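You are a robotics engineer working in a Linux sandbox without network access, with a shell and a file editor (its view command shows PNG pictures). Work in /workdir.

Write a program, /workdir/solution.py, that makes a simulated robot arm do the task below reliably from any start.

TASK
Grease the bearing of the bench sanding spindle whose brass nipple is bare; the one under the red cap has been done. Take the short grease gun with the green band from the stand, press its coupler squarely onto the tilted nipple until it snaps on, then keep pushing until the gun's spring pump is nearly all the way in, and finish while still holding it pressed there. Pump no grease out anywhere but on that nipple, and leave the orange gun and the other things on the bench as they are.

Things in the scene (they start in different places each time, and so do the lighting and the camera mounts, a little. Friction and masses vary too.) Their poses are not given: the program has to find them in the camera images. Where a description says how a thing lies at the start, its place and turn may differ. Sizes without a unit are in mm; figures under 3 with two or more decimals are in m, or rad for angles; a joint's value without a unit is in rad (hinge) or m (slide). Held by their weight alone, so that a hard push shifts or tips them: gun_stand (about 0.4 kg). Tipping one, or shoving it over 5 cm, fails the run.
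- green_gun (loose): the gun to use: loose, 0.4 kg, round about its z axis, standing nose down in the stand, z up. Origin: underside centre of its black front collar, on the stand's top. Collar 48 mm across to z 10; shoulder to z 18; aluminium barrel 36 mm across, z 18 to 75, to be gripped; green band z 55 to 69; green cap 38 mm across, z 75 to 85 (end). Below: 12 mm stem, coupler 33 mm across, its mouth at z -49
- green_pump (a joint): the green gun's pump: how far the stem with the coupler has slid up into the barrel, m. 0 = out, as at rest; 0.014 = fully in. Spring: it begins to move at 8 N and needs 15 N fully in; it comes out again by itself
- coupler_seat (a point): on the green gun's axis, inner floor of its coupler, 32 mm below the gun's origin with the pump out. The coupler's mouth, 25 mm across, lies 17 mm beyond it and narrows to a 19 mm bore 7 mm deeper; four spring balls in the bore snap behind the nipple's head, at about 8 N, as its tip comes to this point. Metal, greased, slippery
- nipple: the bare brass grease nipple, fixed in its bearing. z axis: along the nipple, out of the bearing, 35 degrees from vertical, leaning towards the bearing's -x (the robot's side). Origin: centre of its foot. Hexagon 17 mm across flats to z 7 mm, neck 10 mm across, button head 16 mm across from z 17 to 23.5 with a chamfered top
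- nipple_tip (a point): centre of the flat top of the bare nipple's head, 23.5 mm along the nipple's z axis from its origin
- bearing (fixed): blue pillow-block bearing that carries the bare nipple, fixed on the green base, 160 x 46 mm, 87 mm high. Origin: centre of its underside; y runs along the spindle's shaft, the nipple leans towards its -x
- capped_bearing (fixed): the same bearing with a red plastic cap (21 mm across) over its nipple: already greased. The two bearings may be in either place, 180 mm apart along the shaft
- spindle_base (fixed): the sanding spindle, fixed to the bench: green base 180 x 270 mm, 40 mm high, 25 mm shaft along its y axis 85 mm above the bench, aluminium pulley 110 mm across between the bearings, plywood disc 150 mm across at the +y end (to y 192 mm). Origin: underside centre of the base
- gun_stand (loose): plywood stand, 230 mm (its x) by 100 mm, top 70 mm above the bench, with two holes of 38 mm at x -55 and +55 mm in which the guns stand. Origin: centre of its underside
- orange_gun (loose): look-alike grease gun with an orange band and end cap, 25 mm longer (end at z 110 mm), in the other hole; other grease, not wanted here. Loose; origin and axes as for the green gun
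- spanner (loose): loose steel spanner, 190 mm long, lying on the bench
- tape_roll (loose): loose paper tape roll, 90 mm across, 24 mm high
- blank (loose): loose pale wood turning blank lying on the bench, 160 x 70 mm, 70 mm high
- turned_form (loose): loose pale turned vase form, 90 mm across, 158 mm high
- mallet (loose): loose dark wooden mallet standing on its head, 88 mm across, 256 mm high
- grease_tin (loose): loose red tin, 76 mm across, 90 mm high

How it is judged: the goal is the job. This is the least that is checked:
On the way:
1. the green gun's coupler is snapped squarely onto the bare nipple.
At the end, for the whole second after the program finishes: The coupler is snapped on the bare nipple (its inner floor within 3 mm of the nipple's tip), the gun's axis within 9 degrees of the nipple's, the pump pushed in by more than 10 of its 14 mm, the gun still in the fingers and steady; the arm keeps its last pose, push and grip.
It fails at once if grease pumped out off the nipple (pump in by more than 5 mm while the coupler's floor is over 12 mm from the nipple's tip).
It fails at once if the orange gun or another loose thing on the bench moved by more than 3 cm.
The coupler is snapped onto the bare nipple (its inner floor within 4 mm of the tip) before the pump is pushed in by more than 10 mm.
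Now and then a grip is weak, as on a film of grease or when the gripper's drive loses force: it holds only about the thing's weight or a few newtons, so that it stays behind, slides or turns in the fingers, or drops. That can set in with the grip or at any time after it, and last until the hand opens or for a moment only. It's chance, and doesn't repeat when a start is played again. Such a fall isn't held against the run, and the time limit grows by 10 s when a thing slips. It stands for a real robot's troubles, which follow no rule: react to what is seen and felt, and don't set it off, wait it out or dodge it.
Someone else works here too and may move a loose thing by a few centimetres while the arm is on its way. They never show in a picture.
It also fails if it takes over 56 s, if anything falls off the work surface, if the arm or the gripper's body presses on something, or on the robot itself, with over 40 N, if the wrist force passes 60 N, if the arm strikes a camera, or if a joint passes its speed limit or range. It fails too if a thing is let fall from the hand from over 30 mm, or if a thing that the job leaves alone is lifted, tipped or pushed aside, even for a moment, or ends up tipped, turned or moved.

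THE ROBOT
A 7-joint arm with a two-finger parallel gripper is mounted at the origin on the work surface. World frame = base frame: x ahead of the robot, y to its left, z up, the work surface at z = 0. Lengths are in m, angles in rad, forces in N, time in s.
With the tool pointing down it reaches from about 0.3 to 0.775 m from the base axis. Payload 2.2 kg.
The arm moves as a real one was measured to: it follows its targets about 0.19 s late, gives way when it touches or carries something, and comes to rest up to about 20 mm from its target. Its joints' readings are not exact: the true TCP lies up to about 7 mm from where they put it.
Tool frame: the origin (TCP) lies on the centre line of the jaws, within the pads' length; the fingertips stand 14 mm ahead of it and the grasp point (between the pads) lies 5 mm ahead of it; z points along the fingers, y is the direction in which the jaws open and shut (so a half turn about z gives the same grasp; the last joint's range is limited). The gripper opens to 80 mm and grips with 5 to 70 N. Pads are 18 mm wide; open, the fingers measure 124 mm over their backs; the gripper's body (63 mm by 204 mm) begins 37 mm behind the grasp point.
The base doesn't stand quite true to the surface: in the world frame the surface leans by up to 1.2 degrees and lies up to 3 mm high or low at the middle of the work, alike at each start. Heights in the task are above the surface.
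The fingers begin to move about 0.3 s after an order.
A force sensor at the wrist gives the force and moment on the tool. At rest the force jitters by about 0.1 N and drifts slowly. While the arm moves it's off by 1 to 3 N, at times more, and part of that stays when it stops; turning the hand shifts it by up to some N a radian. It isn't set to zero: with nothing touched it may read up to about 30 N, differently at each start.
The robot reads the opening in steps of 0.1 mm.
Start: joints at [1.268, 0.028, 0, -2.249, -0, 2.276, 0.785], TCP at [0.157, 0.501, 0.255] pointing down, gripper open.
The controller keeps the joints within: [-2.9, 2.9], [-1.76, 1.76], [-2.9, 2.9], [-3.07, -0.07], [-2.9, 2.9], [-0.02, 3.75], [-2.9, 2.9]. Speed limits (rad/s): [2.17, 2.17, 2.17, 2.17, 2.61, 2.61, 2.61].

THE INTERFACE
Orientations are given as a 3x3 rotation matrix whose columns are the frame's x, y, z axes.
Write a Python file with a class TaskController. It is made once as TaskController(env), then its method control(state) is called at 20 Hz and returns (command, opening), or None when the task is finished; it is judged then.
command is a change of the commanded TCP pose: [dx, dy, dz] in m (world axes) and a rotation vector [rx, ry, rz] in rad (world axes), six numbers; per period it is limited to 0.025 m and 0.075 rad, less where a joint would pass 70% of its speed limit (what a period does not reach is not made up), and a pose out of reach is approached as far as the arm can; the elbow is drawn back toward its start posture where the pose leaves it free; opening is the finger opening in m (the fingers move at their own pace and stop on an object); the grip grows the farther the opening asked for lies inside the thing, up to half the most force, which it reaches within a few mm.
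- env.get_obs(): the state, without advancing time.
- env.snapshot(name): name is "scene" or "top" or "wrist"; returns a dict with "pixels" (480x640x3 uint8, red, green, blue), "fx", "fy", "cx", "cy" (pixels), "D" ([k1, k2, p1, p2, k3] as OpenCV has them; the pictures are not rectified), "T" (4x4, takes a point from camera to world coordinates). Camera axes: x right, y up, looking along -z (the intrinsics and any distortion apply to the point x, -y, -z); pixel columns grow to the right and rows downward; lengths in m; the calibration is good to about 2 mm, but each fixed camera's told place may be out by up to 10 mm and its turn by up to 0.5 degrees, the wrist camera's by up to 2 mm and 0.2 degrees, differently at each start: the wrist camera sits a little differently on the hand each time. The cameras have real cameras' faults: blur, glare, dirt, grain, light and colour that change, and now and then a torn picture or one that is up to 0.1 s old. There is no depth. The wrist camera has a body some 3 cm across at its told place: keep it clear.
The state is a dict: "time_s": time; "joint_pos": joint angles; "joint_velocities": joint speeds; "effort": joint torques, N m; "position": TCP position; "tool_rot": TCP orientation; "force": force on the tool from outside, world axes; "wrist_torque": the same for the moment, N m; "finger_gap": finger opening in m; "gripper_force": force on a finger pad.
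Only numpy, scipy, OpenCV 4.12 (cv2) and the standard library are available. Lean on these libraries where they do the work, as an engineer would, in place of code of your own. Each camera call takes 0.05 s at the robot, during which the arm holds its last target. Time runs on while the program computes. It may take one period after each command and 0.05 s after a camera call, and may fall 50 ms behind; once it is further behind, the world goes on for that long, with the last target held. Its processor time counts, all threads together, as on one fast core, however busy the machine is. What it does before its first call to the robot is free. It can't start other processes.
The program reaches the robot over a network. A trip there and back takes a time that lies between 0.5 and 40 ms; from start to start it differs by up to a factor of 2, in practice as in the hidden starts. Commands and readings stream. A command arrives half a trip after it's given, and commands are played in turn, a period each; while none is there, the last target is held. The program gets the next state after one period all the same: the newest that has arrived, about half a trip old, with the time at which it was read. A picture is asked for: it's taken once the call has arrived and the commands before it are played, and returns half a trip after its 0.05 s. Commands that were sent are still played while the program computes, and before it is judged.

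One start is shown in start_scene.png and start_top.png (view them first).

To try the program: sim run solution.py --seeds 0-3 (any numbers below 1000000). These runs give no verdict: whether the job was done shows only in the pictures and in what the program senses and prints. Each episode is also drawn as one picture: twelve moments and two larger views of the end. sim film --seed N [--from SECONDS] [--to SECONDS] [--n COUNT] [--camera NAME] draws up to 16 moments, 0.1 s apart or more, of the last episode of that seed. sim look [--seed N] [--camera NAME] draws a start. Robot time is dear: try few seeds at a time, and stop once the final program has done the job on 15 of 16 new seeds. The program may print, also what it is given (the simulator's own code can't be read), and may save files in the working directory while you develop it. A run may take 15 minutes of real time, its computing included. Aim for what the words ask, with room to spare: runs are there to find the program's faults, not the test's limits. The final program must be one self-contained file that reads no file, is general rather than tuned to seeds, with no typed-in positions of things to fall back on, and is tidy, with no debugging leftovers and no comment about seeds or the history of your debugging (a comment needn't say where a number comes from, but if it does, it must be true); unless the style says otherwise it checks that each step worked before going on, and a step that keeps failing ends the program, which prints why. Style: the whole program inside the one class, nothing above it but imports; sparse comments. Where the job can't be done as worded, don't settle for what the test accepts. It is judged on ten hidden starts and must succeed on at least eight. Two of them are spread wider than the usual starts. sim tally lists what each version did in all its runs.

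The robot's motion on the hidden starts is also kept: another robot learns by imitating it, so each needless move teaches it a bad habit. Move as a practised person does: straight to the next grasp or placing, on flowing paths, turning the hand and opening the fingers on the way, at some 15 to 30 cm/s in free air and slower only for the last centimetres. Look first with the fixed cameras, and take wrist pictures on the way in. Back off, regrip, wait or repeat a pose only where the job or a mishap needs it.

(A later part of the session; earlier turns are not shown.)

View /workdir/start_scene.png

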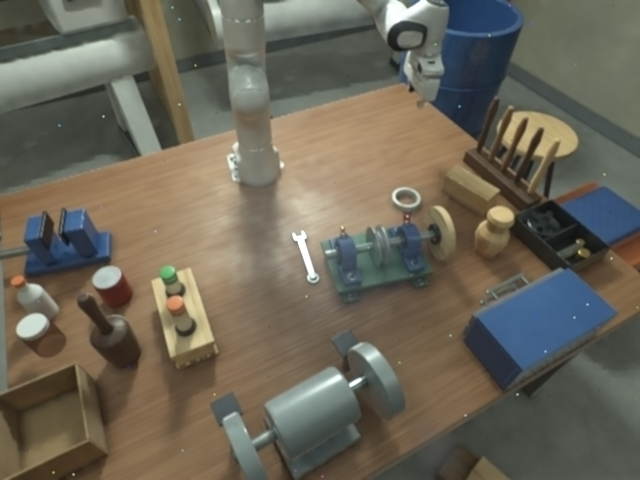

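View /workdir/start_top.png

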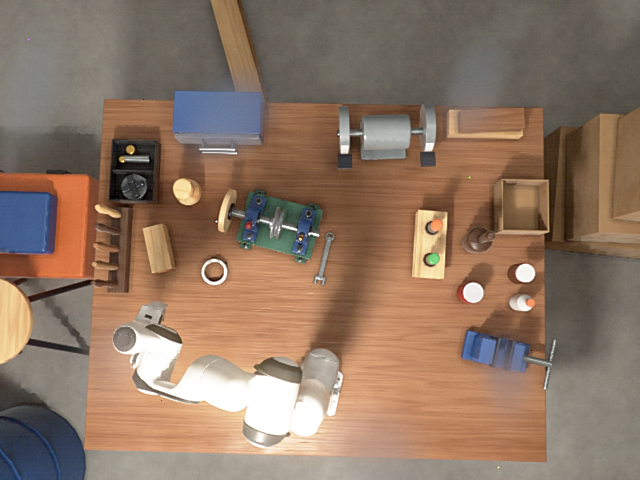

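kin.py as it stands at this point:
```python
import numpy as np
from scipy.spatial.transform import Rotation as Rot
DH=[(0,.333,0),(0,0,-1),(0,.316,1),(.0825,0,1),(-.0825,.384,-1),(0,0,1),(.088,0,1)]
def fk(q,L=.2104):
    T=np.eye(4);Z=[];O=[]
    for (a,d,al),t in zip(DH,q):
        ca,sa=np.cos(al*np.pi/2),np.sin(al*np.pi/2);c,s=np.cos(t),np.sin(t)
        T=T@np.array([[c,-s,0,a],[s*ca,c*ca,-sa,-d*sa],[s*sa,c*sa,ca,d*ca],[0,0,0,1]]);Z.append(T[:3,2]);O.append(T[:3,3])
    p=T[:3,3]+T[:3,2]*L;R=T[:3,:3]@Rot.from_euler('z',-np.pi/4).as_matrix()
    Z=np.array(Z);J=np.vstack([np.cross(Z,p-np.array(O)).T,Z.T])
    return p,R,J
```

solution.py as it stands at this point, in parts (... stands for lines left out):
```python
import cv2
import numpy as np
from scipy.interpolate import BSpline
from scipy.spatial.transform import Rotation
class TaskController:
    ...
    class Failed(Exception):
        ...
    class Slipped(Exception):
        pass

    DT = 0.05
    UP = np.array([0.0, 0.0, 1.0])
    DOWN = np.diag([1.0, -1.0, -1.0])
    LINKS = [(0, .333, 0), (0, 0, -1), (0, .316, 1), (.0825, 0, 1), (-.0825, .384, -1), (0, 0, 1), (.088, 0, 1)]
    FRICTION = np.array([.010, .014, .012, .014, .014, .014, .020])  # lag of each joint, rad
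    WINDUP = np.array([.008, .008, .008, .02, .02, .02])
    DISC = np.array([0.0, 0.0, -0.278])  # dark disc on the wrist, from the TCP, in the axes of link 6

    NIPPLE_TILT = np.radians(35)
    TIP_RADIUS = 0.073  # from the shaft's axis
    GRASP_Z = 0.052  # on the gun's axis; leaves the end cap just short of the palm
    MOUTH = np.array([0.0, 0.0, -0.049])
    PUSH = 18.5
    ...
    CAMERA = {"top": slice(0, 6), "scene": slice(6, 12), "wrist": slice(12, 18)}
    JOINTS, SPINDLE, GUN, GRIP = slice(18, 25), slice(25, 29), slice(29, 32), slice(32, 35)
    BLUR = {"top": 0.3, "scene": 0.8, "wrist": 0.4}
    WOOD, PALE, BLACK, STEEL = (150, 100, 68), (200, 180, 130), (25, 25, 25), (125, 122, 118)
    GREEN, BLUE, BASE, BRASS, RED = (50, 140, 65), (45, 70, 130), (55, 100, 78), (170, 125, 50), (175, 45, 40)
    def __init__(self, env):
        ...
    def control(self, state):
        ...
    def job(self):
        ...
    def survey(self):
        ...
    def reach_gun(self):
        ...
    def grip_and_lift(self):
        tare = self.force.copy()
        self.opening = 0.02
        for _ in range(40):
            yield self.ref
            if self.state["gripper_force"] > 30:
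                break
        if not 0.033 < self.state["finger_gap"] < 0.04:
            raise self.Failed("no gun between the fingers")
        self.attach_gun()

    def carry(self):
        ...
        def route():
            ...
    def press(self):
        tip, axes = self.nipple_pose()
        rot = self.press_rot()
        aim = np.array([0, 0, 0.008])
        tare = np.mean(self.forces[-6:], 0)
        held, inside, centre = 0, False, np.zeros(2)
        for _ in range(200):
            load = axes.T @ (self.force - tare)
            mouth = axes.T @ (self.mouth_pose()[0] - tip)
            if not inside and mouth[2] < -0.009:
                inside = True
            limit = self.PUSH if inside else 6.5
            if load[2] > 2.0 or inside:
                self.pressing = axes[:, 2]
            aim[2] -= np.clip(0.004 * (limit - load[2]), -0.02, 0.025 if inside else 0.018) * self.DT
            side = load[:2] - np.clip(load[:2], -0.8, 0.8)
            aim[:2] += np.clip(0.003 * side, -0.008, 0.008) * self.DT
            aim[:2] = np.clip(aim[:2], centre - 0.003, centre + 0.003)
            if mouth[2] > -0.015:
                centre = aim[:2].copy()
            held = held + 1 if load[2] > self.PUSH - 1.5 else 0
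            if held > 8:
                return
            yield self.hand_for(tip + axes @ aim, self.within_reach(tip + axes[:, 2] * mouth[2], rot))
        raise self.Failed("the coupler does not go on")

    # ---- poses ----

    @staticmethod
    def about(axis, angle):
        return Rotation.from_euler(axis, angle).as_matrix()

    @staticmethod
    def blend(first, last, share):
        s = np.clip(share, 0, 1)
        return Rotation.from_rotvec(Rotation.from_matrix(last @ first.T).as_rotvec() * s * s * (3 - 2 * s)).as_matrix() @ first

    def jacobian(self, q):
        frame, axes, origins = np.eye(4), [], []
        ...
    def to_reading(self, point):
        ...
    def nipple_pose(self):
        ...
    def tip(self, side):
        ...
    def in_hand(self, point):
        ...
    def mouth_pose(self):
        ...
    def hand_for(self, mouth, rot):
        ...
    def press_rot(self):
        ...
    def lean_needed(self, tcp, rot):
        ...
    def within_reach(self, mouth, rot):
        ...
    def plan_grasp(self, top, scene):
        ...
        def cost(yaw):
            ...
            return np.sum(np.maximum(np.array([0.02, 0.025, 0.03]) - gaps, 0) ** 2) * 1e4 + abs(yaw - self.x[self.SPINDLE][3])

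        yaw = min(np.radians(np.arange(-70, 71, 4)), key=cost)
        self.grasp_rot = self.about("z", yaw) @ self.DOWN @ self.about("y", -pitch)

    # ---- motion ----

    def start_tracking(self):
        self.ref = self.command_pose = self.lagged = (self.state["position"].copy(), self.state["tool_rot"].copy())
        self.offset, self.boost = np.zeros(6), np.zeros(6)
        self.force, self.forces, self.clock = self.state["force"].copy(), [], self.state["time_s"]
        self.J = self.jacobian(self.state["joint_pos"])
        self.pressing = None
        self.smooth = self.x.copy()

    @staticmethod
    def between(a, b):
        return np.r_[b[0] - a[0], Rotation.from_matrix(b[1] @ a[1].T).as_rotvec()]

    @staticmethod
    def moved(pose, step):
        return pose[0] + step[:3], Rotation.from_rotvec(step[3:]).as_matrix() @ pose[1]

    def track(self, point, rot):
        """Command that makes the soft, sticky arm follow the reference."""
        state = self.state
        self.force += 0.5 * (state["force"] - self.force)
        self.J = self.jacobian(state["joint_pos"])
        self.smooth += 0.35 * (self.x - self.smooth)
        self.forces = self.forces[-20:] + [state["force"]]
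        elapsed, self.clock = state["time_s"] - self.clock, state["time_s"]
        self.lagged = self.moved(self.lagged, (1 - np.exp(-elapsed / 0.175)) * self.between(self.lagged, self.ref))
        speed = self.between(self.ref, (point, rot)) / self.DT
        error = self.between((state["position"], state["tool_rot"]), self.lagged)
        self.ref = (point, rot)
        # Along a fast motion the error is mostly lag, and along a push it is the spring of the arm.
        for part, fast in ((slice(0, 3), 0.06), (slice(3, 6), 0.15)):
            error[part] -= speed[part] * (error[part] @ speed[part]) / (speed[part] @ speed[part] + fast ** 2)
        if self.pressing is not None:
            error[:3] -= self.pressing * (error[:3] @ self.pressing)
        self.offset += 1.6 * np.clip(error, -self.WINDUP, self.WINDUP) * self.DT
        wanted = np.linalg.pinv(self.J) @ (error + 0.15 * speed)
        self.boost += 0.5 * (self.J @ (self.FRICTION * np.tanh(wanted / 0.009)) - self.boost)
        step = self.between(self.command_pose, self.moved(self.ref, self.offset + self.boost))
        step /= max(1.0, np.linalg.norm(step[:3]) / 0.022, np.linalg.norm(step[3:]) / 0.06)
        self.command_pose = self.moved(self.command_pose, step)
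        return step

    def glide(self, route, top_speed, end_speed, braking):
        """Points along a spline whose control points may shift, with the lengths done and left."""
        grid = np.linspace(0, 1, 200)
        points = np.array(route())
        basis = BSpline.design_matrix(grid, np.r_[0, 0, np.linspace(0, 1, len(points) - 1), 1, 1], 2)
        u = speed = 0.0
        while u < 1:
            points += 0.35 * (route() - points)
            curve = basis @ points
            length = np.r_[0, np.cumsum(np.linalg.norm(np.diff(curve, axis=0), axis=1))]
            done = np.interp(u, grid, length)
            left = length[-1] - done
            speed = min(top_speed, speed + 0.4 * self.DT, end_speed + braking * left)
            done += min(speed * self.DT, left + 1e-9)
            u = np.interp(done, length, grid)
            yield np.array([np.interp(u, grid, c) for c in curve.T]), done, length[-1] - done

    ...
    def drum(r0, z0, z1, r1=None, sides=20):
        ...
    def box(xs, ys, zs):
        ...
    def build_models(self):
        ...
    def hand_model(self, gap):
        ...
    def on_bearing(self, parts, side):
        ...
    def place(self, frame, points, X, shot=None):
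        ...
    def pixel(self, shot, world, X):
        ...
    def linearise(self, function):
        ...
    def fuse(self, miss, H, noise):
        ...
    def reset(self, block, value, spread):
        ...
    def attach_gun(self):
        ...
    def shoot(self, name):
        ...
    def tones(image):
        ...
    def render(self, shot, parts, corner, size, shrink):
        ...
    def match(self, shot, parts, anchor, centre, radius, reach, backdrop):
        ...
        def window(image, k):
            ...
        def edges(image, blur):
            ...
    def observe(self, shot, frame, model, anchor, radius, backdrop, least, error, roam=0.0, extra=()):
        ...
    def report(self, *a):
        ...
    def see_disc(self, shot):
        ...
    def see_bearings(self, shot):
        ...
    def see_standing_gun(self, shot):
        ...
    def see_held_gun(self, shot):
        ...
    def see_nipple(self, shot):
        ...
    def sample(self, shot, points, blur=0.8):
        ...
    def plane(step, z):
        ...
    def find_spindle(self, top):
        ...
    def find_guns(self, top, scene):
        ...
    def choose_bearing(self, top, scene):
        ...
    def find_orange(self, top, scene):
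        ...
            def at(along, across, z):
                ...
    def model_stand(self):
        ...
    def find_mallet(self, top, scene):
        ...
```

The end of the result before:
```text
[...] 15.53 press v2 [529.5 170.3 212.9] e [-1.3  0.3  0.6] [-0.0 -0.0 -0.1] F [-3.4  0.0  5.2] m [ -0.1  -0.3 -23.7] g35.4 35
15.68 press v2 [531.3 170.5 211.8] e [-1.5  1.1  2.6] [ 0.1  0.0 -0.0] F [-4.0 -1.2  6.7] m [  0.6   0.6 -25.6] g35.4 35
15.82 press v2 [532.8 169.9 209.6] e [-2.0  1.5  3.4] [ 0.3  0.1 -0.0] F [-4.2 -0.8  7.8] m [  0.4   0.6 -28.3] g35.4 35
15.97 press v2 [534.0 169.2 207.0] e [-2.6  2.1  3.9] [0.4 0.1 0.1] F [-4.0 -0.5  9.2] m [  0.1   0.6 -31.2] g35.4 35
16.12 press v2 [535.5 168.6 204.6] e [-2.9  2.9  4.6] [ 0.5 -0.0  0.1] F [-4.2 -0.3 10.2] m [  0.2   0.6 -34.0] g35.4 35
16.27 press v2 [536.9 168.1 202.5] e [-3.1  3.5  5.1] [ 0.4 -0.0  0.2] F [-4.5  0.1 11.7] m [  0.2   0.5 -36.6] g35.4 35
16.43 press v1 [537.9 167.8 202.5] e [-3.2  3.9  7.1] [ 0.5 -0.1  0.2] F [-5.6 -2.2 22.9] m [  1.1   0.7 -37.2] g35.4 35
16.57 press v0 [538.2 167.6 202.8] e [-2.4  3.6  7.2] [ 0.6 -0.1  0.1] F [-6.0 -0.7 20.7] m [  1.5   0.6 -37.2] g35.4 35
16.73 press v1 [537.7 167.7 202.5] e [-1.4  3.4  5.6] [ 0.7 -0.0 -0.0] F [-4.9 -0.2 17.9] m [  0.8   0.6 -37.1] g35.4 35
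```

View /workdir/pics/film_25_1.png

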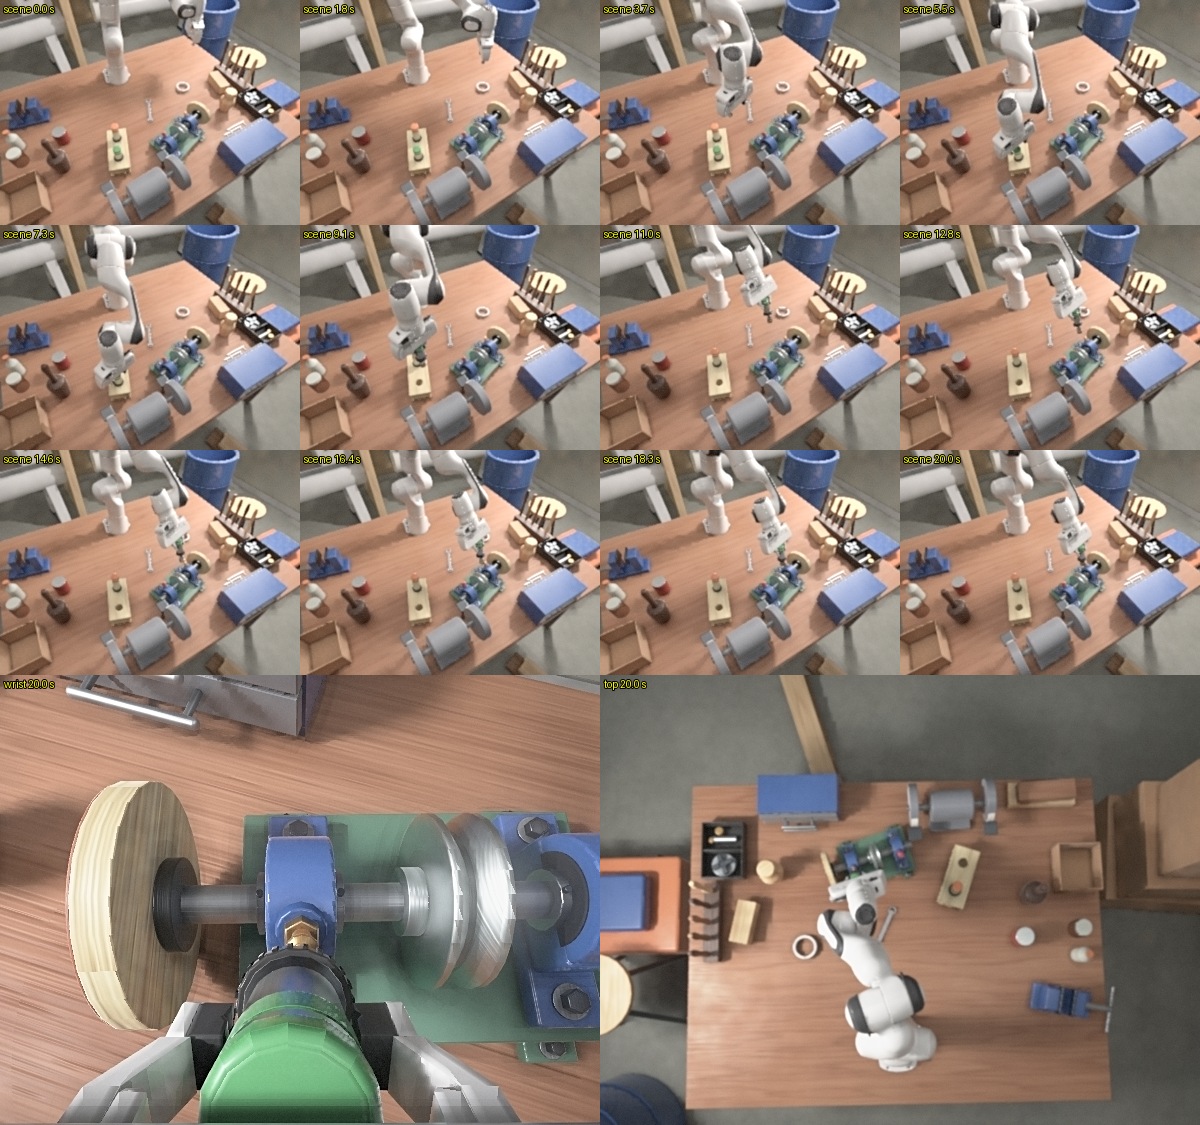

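```bash
cd /workdir; cat > sysid.py <<'E'
import pickle,numpy as np
from kin import *
from scipy.optimize import least_squares
np.set_printoptions(precision=3,suppress=True,linewidth=200)
def frames(q):
    T=np.eye(4);F=[]
    for (a,d,al),t in zip(DH,q):
        ca,sa=np.cos(al*np.pi/2),np.sin(al*np.pi/2);c,s=np.cos(t),np.sin(t)
        T=T@np.array([[c,-s,0,a],[s*ca,c*ca,-sa,-d*sa],[s*sa,c*sa,ca,d*ca],[0,0,0,1]]);F.append(T)
    return F
def greg(q):
    F=frames(q);Y=np.zeros((7,28))
    for i in range(7):
        for j in range(i+1):
            z=F[j][:3,2];Y[j,4*i]=9.81*np.cross(z,F[i][:3,3]-F[j][:3,3])[2]
            for k in range(3):Y[j,4*i+1+k]=9.81*np.cross(z,F[i][:3,k])[2]
    return Y
log,_=pickle.load(open('d/ex0.pkl','rb'))
for l in log[140:215:5]: print(round(l['time_s'],2),l['joint_pos'],l['effort'],(l['cp']-l['position'])*1000)
runs=[log[:280],pickle.load(open('d/ex3.pkl','rb'))[0]]
for delay in (1,2,3):
  A=[];b=[]
  for lg in runs:
    for k in range(4,len(lg)):
        l=lg[k];m=lg[k-delay];q=l['joint_pos'];v=l['joint_velocities'];p,R,J=fk(q,.2054)
        e=np.r_[m['cp']-l['position'],Rot.from_matrix(m['cR']@l['tool_rot'].T).as_rotvec()];eq=np.linalg.pinv(J)@e;w=J@v
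        n=np.linalg.svd(J)[2][-1]
        Y=np.c_[J[:3].T@e[:3],J[3:].T@e[3:],-J[:3].T@w[:3],-J[3:].T@w[3:],np.diag(eq),-np.diag(v),greg(q)]
        A.append(Y);b.append(l['effort'])
  A=np.vstack(A);b=np.concatenate(b);x=np.linalg.lstsq(A,b,rcond=1e-8)[0];print(delay,x[:4],x[4:11],x[11:18],(A@x-b).reshape(-1,7).std(0))
E
python3 sysid.py
```

```text
8.07 [-0.217  0.117 -0.204 -2.301  0.032  2.407  0.345] [ -1.515 -31.965   0.332  19.892   0.851   2.904  -0.548] [-2.855  0.474  2.304]
8.32 [-0.234  0.117 -0.188 -2.301  0.032  2.411  0.344] [ -1.509 -32.541   0.387  19.368   0.882   2.881  -0.539] [-5.017  1.44   2.721]
8.57 [-0.248  0.117 -0.173 -2.305  0.032  2.416  0.342] [ -1.497 -32.891   0.466  19.526   0.776   2.938  -0.55 ] [-4.515  1.2    3.879]
8.82 [-0.262  0.117 -0.16  -2.305  0.032  2.417  0.342] [ -1.512 -32.944   0.514  19.467   0.706   2.922  -0.546] [-4.569  1.022  4.081]
9.12 [-0.276  0.117 -0.146 -2.305  0.032  2.417  0.342] [ -1.489 -33.009   0.548  19.478   0.644   2.92   -0.525] [-5.567  1.33   3.015]
9.38 [-0.285  0.117 -0.137 -2.309  0.032  2.422  0.342] [ -1.486 -32.842   0.593  19.192   0.483   2.916  -0.504] [-8.47   2.469 -0.177]
9.62 [-0.294  0.117 -0.127 -2.324  0.032  2.439  0.342] [ -1.513 -33.017   0.618  19.323   0.297   2.95   -0.512] [-7.073  1.493  2.589]
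9.88 [-0.303  0.117 -0.118 -2.333  0.032  2.447  0.342] [ -1.538 -33.085   0.626  19.264   0.262   2.939  -0.508] [-5.404  0.464  5.175]
10.12 [-0.311  0.117 -0.11  -2.333  0.032  2.448  0.342] [ -1.513 -33.076   0.695  19.18    0.201   2.922  -0.499] [-5.482  0.438  5.22 ]
10.38 [-0.319  0.117 -0.102 -2.333  0.032  2.448  0.342] [ -1.497 -33.119   0.732  19.19    0.144   2.928  -0.49 ] [-5.759  0.231  5.535]
10.62 [-0.325  0.116 -0.096 -2.333  0.032  2.448  0.342] [ -1.519 -33.121   0.74   19.134  -0.186   2.885  -0.448] [-6.362 -0.13   5.957]
10.88 [-0.331  0.115 -0.09  -2.333  0.032  2.448  0.342] [ -1.5   -33.057   0.748  19.119  -0.454   2.852  -0.427] [-6.54  -0.284  5.503]
11.12 [-0.336  0.113 -0.084 -2.334  0.032  2.448  0.342] [ -1.518 -33.043   0.785  19.136  -0.479   2.872  -0.411] [-6.42  -0.391  5.231]
11.38 [-0.342  0.113 -0.079 -2.334  0.031  2.448  0.342] [ -1.512 -33.038   0.783  19.137  -0.469   2.889  -0.39 ] [-6.379 -0.403  5.263]
11.69 [-0.347  0.113 -0.074 -2.335  0.031  2.448  0.342] [ -1.526 -32.376   0.822  18.855  -0.48    2.909  -0.406] [-6.566 -0.75  -5.806]
1 [247.184   4.258  48.096   0.807] [-23.21   37.727 -27.357  20.688  26.161  25.062  16.034] [-7.365  8.588 -9.454  5.767  1.886  4.451  2.23 ] [0.633 0.381 0.577 0.33  0.376 0.114 0.133]
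2 [332.113   5.434  50.307   0.702] [-14.905  44.7   -29.577  20.847  29.754  27.715  15.518] [-6.417  8.926 -9.241  4.979  1.558  3.565  1.423] [0.593 0.29  0.553 0.256 0.355 0.119 0.121]
3 [396.524   6.653  41.297   0.444] [ -3.175  50.097 -35.088  19.32   33.198  28.531  14.777] [-5.734  8.165 -9.055  3.676  0.835  2.143  0.565] [0.59  0.265 0.539 0.24  0.336 0.156 0.116]
```

```bash
cd /workdir; cat > surro.py <<'E'
import pickle,numpy as np
from kin import *
def frames(q):
    T=np.eye(4);F=[]
    for (a,d,al),t in zip(DH,q):
        ca,sa=np.cos(al*np.pi/2),np.sin(al*np.pi/2);c,s=np.cos(t),np.sin(t)
        T=T@np.array([[c,-s,0,a],[s*ca,c*ca,-sa,-d*sa],[s*sa,c*sa,ca,d*ca],[0,0,0,1]]);F.append(T)
    return np.array(F)
ms=[4.97,.647,3.23,3.59,1.23,1.67,1.47];cs=np.array([(0,0,-.05),(0,-.03,0),(.027,.039,-.066),(-.053,.104,.027),(-.012,.041,-.038),(.06,-.014,-.01),(0,0,.1)]);Is=[.01,.02,.03,.025,.025,.004,.01]
def mass(q):
    F=frames(q);Z=F[:,:3,2];O=F[:,:3,3];M=np.zeros((7,7));C=O+np.einsum('ijk,ik->ij',F[:,:3,:3],cs)
    Jv=np.cross(Z[None],C[:,None]-O[None])*np.tri(7)[...,None];Jw=Z[None]*np.tri(7)[...,None]
    return np.einsum('i,ijk,ilk->jl',ms,Jv,Jv)+np.einsum('i,ijk,ilk->jl',Is,Jw,Jw)
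Q0=np.array([1.268,0.028,0,-2.249,0,2.276,0.785])
P0=dict(f=np.array([1.,1.2,.9,1.2,.7,.5,.45]),delay=.06,kx=400,kr=15,kq=1.,dx=37,dq=1.,arm=.1)
class Arm:
    def __init__(s,q,P=P0):
        s.q=q.copy();s.qd=q.copy();s.v=np.zeros(7);s.P=P;s.t=0;s.T=[-1,0];s.Q=[q.copy(),q.copy()];s.ext=None
    def command(s,p,R):
        for _ in range(2):
            a,b,J=fk(s.qd,.2054);Pi=np.linalg.pinv(J);e=np.r_[p-a,Rot.from_matrix(R@b.T).as_rotvec()]
            s.qd=s.qd+Pi@e+(.01*(np.eye(7)-Pi@J)@(Q0-s.qd))
        s.T+=[s.t+1e-4,s.t+.05];s.Q+=[s.Q[-1],s.qd.copy()];s.T=s.T[-20:];s.Q=s.Q[-20:]
    def step(s,T):
        P=s.P;n=max(1,int(round(T/.0085)));h=T/n;p,R,J=fk(s.q,.2054);M=mass(s.q)+P['arm']*np.eye(7)
        K=J.T@np.diag([P['kx']]*3+[P['kr']]*3)@J+P['kq']*np.diag([40,30,50,25,35,25,10]);D=J.T@np.diag([P['dx']]*3+[2]*3)@J+P['dq']*np.diag([4,6,5,5,3,2,1])
        Q=np.array(s.Q);ts=s.t+h*np.arange(1,n+1)-P['delay'];QD=np.array([np.interp(ts,s.T,Q[:,j]) for j in range(7)]).T;q0=s.q.copy()
        for qd in QD:
            tau=K@(qd-s.q)
            if s.ext: tau=tau+J.T@s.ext(p+J[:3]@(s.q-q0),R,J[:3]@s.v)
            v=s.v
            for _ in range(3): v=np.linalg.solve(M+h*(D+np.diag(P['f']/(abs(v)+.0015))),M@s.v+h*tau)
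            s.v=v;s.q=s.q+h*v
        s.t+=T
def replay(run,P):
    a=Arm(run[0][1],P);E=[]
    for k in range(len(run)-1):
        a.command(*run[k][2]);a.step(run[k+1][0]-run[k][0]);p,R,_=fk(a.q,.2054);n=run[k+1]
        E.append(np.r_[p-n[3],.15*Rot.from_matrix(R@n[4].T).as_rotvec()])
    return np.array(E)
def load():
    runs=[[(l['time_s'],l['joint_pos'],(l['cp'],l['cR']),l['position'],l['tool_rot']) for l in pickle.load(open('d/ex0.pkl','rb'))[0][1:260]]]
    for t in('f81f7','0b98b','e3101'):
        L=[l for l in pickle.load(open(f'd/run_{t}.pkl','rb'))['log'][1:] if l['finger_gap']>.045]
        runs.append([(l['time_s'],l['joint_pos'],l['cmd'],l['position'],l['tool_rot']) for l in L])
    return runs
def unpack(x):
    x=np.exp(x);return dict(f=P0['f']*x[:7],delay=.06*x[7],kx=400*x[8],kr=15*x[9],kq=x[10],dx=37*x[11],dq=x[12],arm=.1*x[13])
if __name__=='__main__':
    from scipy.optimize import least_squares
    np.set_printoptions(precision=2,suppress=True,linewidth=200)
    runs=load();f=lambda x:np.r_[np.concatenate([replay(r,unpack(x)).ravel() for r in runs])*1000,x*8]
    print([replay(r,P0).std(0)*1000 for r in runs])
    s=least_squares(f,np.zeros(14)+1e-3,diff_step=None,x_scale=1,max_nfev=10,jac=lambda x:(lambda b:np.array([(f(x+.03*e)-b)/.03 for e in np.eye(14)]).T)(f(x)),loss='soft_l1')
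    print(unpack(s.x),[replay(r,unpack(s.x)).std(0)*1000 for r in runs]);pickle.dump(unpack(s.x),open('P.pkl','wb'))
E
export OMP_NUM_THREADS=1 OPENBLAS_NUM_THREADS=1; time python3 surro.py
```

```text
[array([2.28, 3.41, 1.2 , 1.32, 0.82, 1.54]), array([1.44, 4.63, 1.76, 1.5 , 0.55, 0.76]), array([2.04, 5.54, 1.64, 1.53, 0.95, 0.66]), array([1.62, 4.97, 1.7 , 1.82, 0.93, 0.92])]
{'f': array([1.03, 0.82, 0.49, 1.41, 1.13, 0.88, 0.71]), 'delay': np.float64(0.10765335945062074), 'kx': np.float64(593.1528272159248), 'kr': np.float64(17.419423221781795), 'kq': np.float64(1.20709327581674), 'dx': np.float64(57.96628211952965), 'dq': np.float64(1.1952791488357515), 'arm': np.float64(0.0716177283804379)} [array([1.55, 1.1 , 1.55, 1.03, 0.68, 0.66]), array([2.14, 0.98, 1.47, 0.8 , 0.72, 0.54]), array([2.16, 1.45, 0.85, 0.8 , 0.45, 1.27]), array([2.1 , 1.05, 1.43, 1.03, 1.02, 0.85])]

real	3m0.163s
user	2m59.931s
sys	0m0.136s
```

```bash
cd /workdir; python3 - <<'E'
s=open('solution.py').read()
def rep(a,b):
    global s
    assert s.count(a)==1,(s.count(a),a); s=s.replace(a,b)
def between(a,b,new):
    global s
    i=s.index(a);j=s.index(b,i); s=s[:i]+new+s[j:]
between("    FRICTION =","    DISC =",'''    FRICTION = np.array([1.0, 0.85, 0.5, 1.35, 1.05, 0.85, 0.7])  # N m
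    JOINT_STIFFNESS = np.diag([48.0, 36, 60, 30, 42, 30, 12])
    TOOL_STIFFNESS = np.diag([590.0, 590, 590, 17, 17, 17])
    WINDUP = np.array([.006, .006, .006, .02, .02, .02])
    G = dict(ki=1.2, ff=0.8, ev=0.02, fb=0.5, ee=0.006, tau=0.11, kp=0.1, al=0.5, fast=0.06, lead=0.05)
''')
between("    def start_tracking","    @staticmethod\n    def between",'''    def start_tracking(self):
        self.ref = self.command_pose = self.lagged = (self.state["position"].copy(), self.state["tool_rot"].copy())
        self.history = [(self.state["time_s"], self.ref)]
        self.offset, self.boost, self.speed = np.zeros(6), np.zeros(6), np.zeros(6)
        self.force, self.forces = self.state["force"].copy(), []
        self.J = self.jacobian(self.state["joint_pos"])
        self.weight, self.pressing = 0.0, None
        self.smooth = self.x.copy()

''')
between("    def track(","        step = self.between(self.command_pose",'''    def track(self, point, rot):
        """Command that makes the soft, sticky arm follow the reference."""
        state, now, G = self.state, self.state["time_s"], self.G
        self.force += 0.5 * (state["force"] - self.force)
        self.forces = self.forces[-20:] + [state["force"]]
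        self.J = J = self.jacobian(state["joint_pos"])
        self.smooth += 0.35 * (self.x - self.smooth)
        elapsed = max(now - self.history[-1][0], self.DT)
        self.history = self.history[-5:] + [(now, (point, rot))]
        due = min(self.history, key=lambda entry: abs(now - 0.15 - entry[0]))[1]
        self.lagged = self.moved(self.lagged, (1 - np.exp(-elapsed / G["tau"])) * self.between(self.lagged, due))
        self.speed += 0.5 * (self.between(self.ref, (point, rot)) / elapsed - self.speed)
        self.ref = (point, rot)
        error = self.between((state["position"], state["tool_rot"]), self.lagged)
        # Along a fast motion the error is mostly lag, and along a push it is the spring of the arm.
        for part, fast in ((slice(0, 3), G["fast"]), (slice(3, 6), 2.5 * G["fast"])):
            speed = self.speed[part]
            error[part] -= speed * (error[part] @ speed) / (speed @ speed + fast ** 2)
        if self.pressing is not None:
            error[:3] -= self.pressing[0] * (error[:3] @ self.pressing[0])
        self.offset += G["ki"] * np.clip(error, -self.WINDUP, self.WINDUP) * self.DT
        give = J @ np.linalg.inv(J.T @ self.TOOL_STIFFNESS @ J + self.JOINT_STIFFNESS)
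        inverse = np.linalg.pinv(J)
        slide = np.clip(G["ff"] * np.tanh(inverse @ self.speed / G["ev"]) + G["fb"] * np.tanh(inverse @ error / G["ee"]), -1.2, 1.2)
        boost = give @ (self.FRICTION * slide + self.weight * J[2]) + G["kp"] * error
        if self.pressing is not None:
            axis, push = self.pressing
            bend = give @ J[:3].T @ axis * push
            boost += bend - np.r_[axis * (bend[:3] @ axis), 0, 0, 0]
        self.boost += G["al"] * (boost - self.boost)
''')
rep("            speed = min(top_speed, speed + 0.4 * self.DT, end_speed + braking * left)\n            done += min(speed * self.DT, left + 1e-9)",
"            period = np.clip(self.env.get_obs()[\"time_s\"] - self.state[\"time_s\"], 0, self.DT) + self.DT\n            speed = min(top_speed, speed + 0.4 * period, end_speed + braking * left)\n            done += min(speed * period, 0.02, left + 1e-9)")
rep("self.pressing = axes[:, 2]","self.pressing = (axes[:, 2], load[2])")
rep("        self.attach_gun()\n","        self.attach_gun()\n        self.weight = 4.0\n")
rep("            period = np.clip(self.env.get_obs()[\"time_s\"] - self.state[\"time_s\"], 0, self.DT) + self.DT\n","            period = np.clip(self.state[\"time_s\"] - self.history[-1][0], self.DT, 2.2 * self.DT)\n")
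open('solution.py','w').write(s)
E
cat > tune.py <<'E'
import pickle,numpy as np,sys
from surro import *
from solution import TaskController as TC
from multiprocessing import Pool
PF=pickle.load(open('P.pkl','rb'))
class Env:
    def __init__(s,P): s.a=Arm(Q0,P);s.gap=.08;s.g=0
    def get_obs(s):
        p,R,J=fk(s.a.q,.2054);return dict(time_s=s.a.t,joint_pos=s.a.q.copy(),position=p,tool_rot=R,force=np.zeros(3),finger_gap=s.gap,gripper_force=s.g)
class F(TC):
    def survey(s):
        sp,g=s.geo;s.reset(s.SPINDLE,sp,[1e-3]*4);s.reset(s.GUN,[*g,.07],[1e-3]*3);s.P*=1e-6;s.grasp_rot=s.about('z',sp[3])@s.DOWN
    def shoot(s,n): s.env.a.step(.06);return dict(name=n)
    see_disc=see_standing_gun=see_held_gun=see_nipple=lambda s,x:True
GEO=[((.645,.09,0,.28),(.62,-.25)),((.515,.06,0,-.35),(.35,-.25)),((.575,.2,0,-.1),(.52,-.39)),((.56,-.06,0,.2),(.45,-.22))]
def sim(G,k,verbose=False):
    r=np.random.default_rng(k);P=dict(PF);P['f']=P['f']*r.uniform(.75,1.25,7);P['delay']+=r.uniform(-.01,.02);P['dq']*=r.uniform(.8,1.);P['dx']*=r.uniform(.8,1.)
    e=Env(P);c=F(e);c.geo=GEO[k%4];c.G=G;E=[];U=[];n=0
    while e.a.t<25:
        st=e.get_obs();u=c.control(st)
        if u is None:break
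        if c.opening<.03:
            n+=1
            if n>12:e.gap=.0354;e.g=35
            if n>15:e.a.ext=lambda p,R,v:np.array([0,0,-4.4,0,0,0])
        e.a.command(*c.command_pose);e.a.step(.05);U.append(u[0]*[1,1,1,.15,.15,.15])
        g=c.x[c.GUN];tip,ax=c.nipple_pose();m=ax.T@(c.mouth_pose()[0]-tip) if e.g else None
        if np.linalg.norm(st['position'][:2]-g[:2])<.03 and st['position'][2]<(.175 if e.g else .14): E.append(np.linalg.norm(st['position'][:2]-g[:2])*(.7 if e.g else 1));w='g'
        elif e.g and abs(m[2])<.012 and abs(m[1])<.03:
            E.append(np.linalg.norm(m[:2])*1.3);w='n'
            if m[2]<-.008:break
        else: w=' '
        if verbose and w!=' ':print(round(e.a.t,2),w,round(E[-1]*1000,1),end=' |')
    return np.sqrt(np.mean(np.square(E)))*1000,np.abs(np.diff(U,axis=0)).sum()
keys=['ki','ff','ev','fb','ee','tau','kp','al','fast']
def cost(x):
    G=dict(zip(keys,np.exp(x)));G['al']=min(G['al'],1);r=np.array([sim(G,k) for k in range(4)]);return np.sqrt((r[:,0]**2).mean())+.5*r[:,1].mean()
if __name__=='__main__':
    m=np.log([TC.G[k] for k in keys]);sd=np.ones(len(m))*.45;print(cost(m),[sim(TC.G,k) for k in range(4)],flush=True);r=np.random.default_rng(0)
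    with Pool(4) as p:
        for it in range(9):
            X=m+sd*r.standard_normal((28,len(m)));c=np.array(p.map(cost,X));b=X[np.argsort(c)[:7]];m=b.mean(0);sd=.6*sd+.45*b.std(0)
            print(it,np.sort(c)[:4].round(2),dict(zip(keys,np.exp(m).round(4).tolist())),flush=True)
    print([sim(dict(zip(keys,np.exp(m))),k) for k in range(8)])
E
export OMP_NUM_THREADS=1 OPENBLAS_NUM_THREADS=1; time python3 tune.py
```

```text
1.295817542421843 [(np.float64(1.1727307738072263), np.float64(0.5084556058579739)), (np.float64(1.107143567927885), np.float64(0.5679863989503682)), (np.float64(0.7889145779688498), np.float64(0.5230260848901187)), (np.float64(0.9841640217751707), np.float64(0.5772938586065206))]
0 [1.17 1.22 1.26 1.32] {'ki': 1.1152, 'ff': 1.0867, 'ev': 0.0241, 'fb': 0.3881, 'ee': 0.0062, 'tau': 0.1202, 'kp': 0.1086, 'al': 0.5092, 'fast': 0.0586}
1 [1.19 1.24 1.25 1.26] {'ki': 1.5367, 'ff': 0.9876, 'ev': 0.0303, 'fb': 0.335, 'ee': 0.0071, 'tau': 0.1072, 'kp': 0.1192, 'al': 0.4393, 'fast': 0.0444}
2 [1.12 1.18 1.22 1.23] {'ki': 1.6018, 'ff': 1.1569, 'ev': 0.0297, 'fb': 0.2952, 'ee': 0.0063, 'tau': 0.0887, 'kp': 0.085, 'al': 0.464, 'fast': 0.0437}
3 [1.17 1.19 1.2  1.2 ] {'ki': 1.4268, 'ff': 1.0882, 'ev': 0.0334, 'fb': 0.2574, 'ee': 0.0063, 'tau': 0.094, 'kp': 0.0832, 'al': 0.4517, 'fast': 0.0428}
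4 [1.16 1.21 1.21 1.21] {'ki': 1.3811, 'ff': 1.0701, 'ev': 0.0317, 'fb': 0.2737, 'ee': 0.0068, 'tau': 0.0998, 'kp': 0.0797, 'al': 0.6035, 'fast': 0.0464}
5 [1.15 1.15 1.17 1.17] {'ki': 1.4858, 'ff': 1.1146, 'ev': 0.0257, 'fb': 0.2804, 'ee': 0.0074, 'tau': 0.1004, 'kp': 0.0876, 'al': 0.6814, 'fast': 0.0438}
6 [1.12 1.12 1.14 1.15] {'ki': 1.5656, 'ff': 1.0258, 'ev': 0.0242, 'fb': 0.2999, 'ee': 0.0088, 'tau': 0.1095, 'kp': 0.1073, 'al': 0.6059, 'fast': 0.0357}
7 [1.11 1.17 1.17 1.18] {'ki': 1.6183, 'ff': 1.0937, 'ev': 0.0265, 'fb': 0.2988, 'ee': 0.0095, 'tau': 0.0954, 'kp': 0.0863, 'al': 0.549, 'fast': 0.0349}
8 [1.12 1.16 1.16 1.16] {'ki': 1.5642, 'ff': 1.1263, 'ev': 0.0263, 'fb': 0.3105, 'ee': 0.0094, 'tau': 0.1048, 'kp': 0.0935, 'al': 0.6426, 'fast': 0.0364}
[(np.float64(0.73713702266674), np.float64(0.4932478687009849)), (np.float64(1.2632760273108345), np.float64(0.5489446168150293)), (np.float64(0.6462923068243249), np.float64(0.5034091034413148)), (np.float64(0.6172403455731046), np.float64(0.5499479937671417)), (np.float64(0.7030349332755338), np.float64(0.49176433283701493)), (np.float64(1.077944221326091), np.float64(0.5590006848036007)), (np.float64(0.8199347295215773), np.float64(0.5013754876098474)), (np.float64(0.6342539493280573), np.float64(0.5571626074695536))]

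real	3m35.167s
user	11m58.021s
sys	0m0.264s
```

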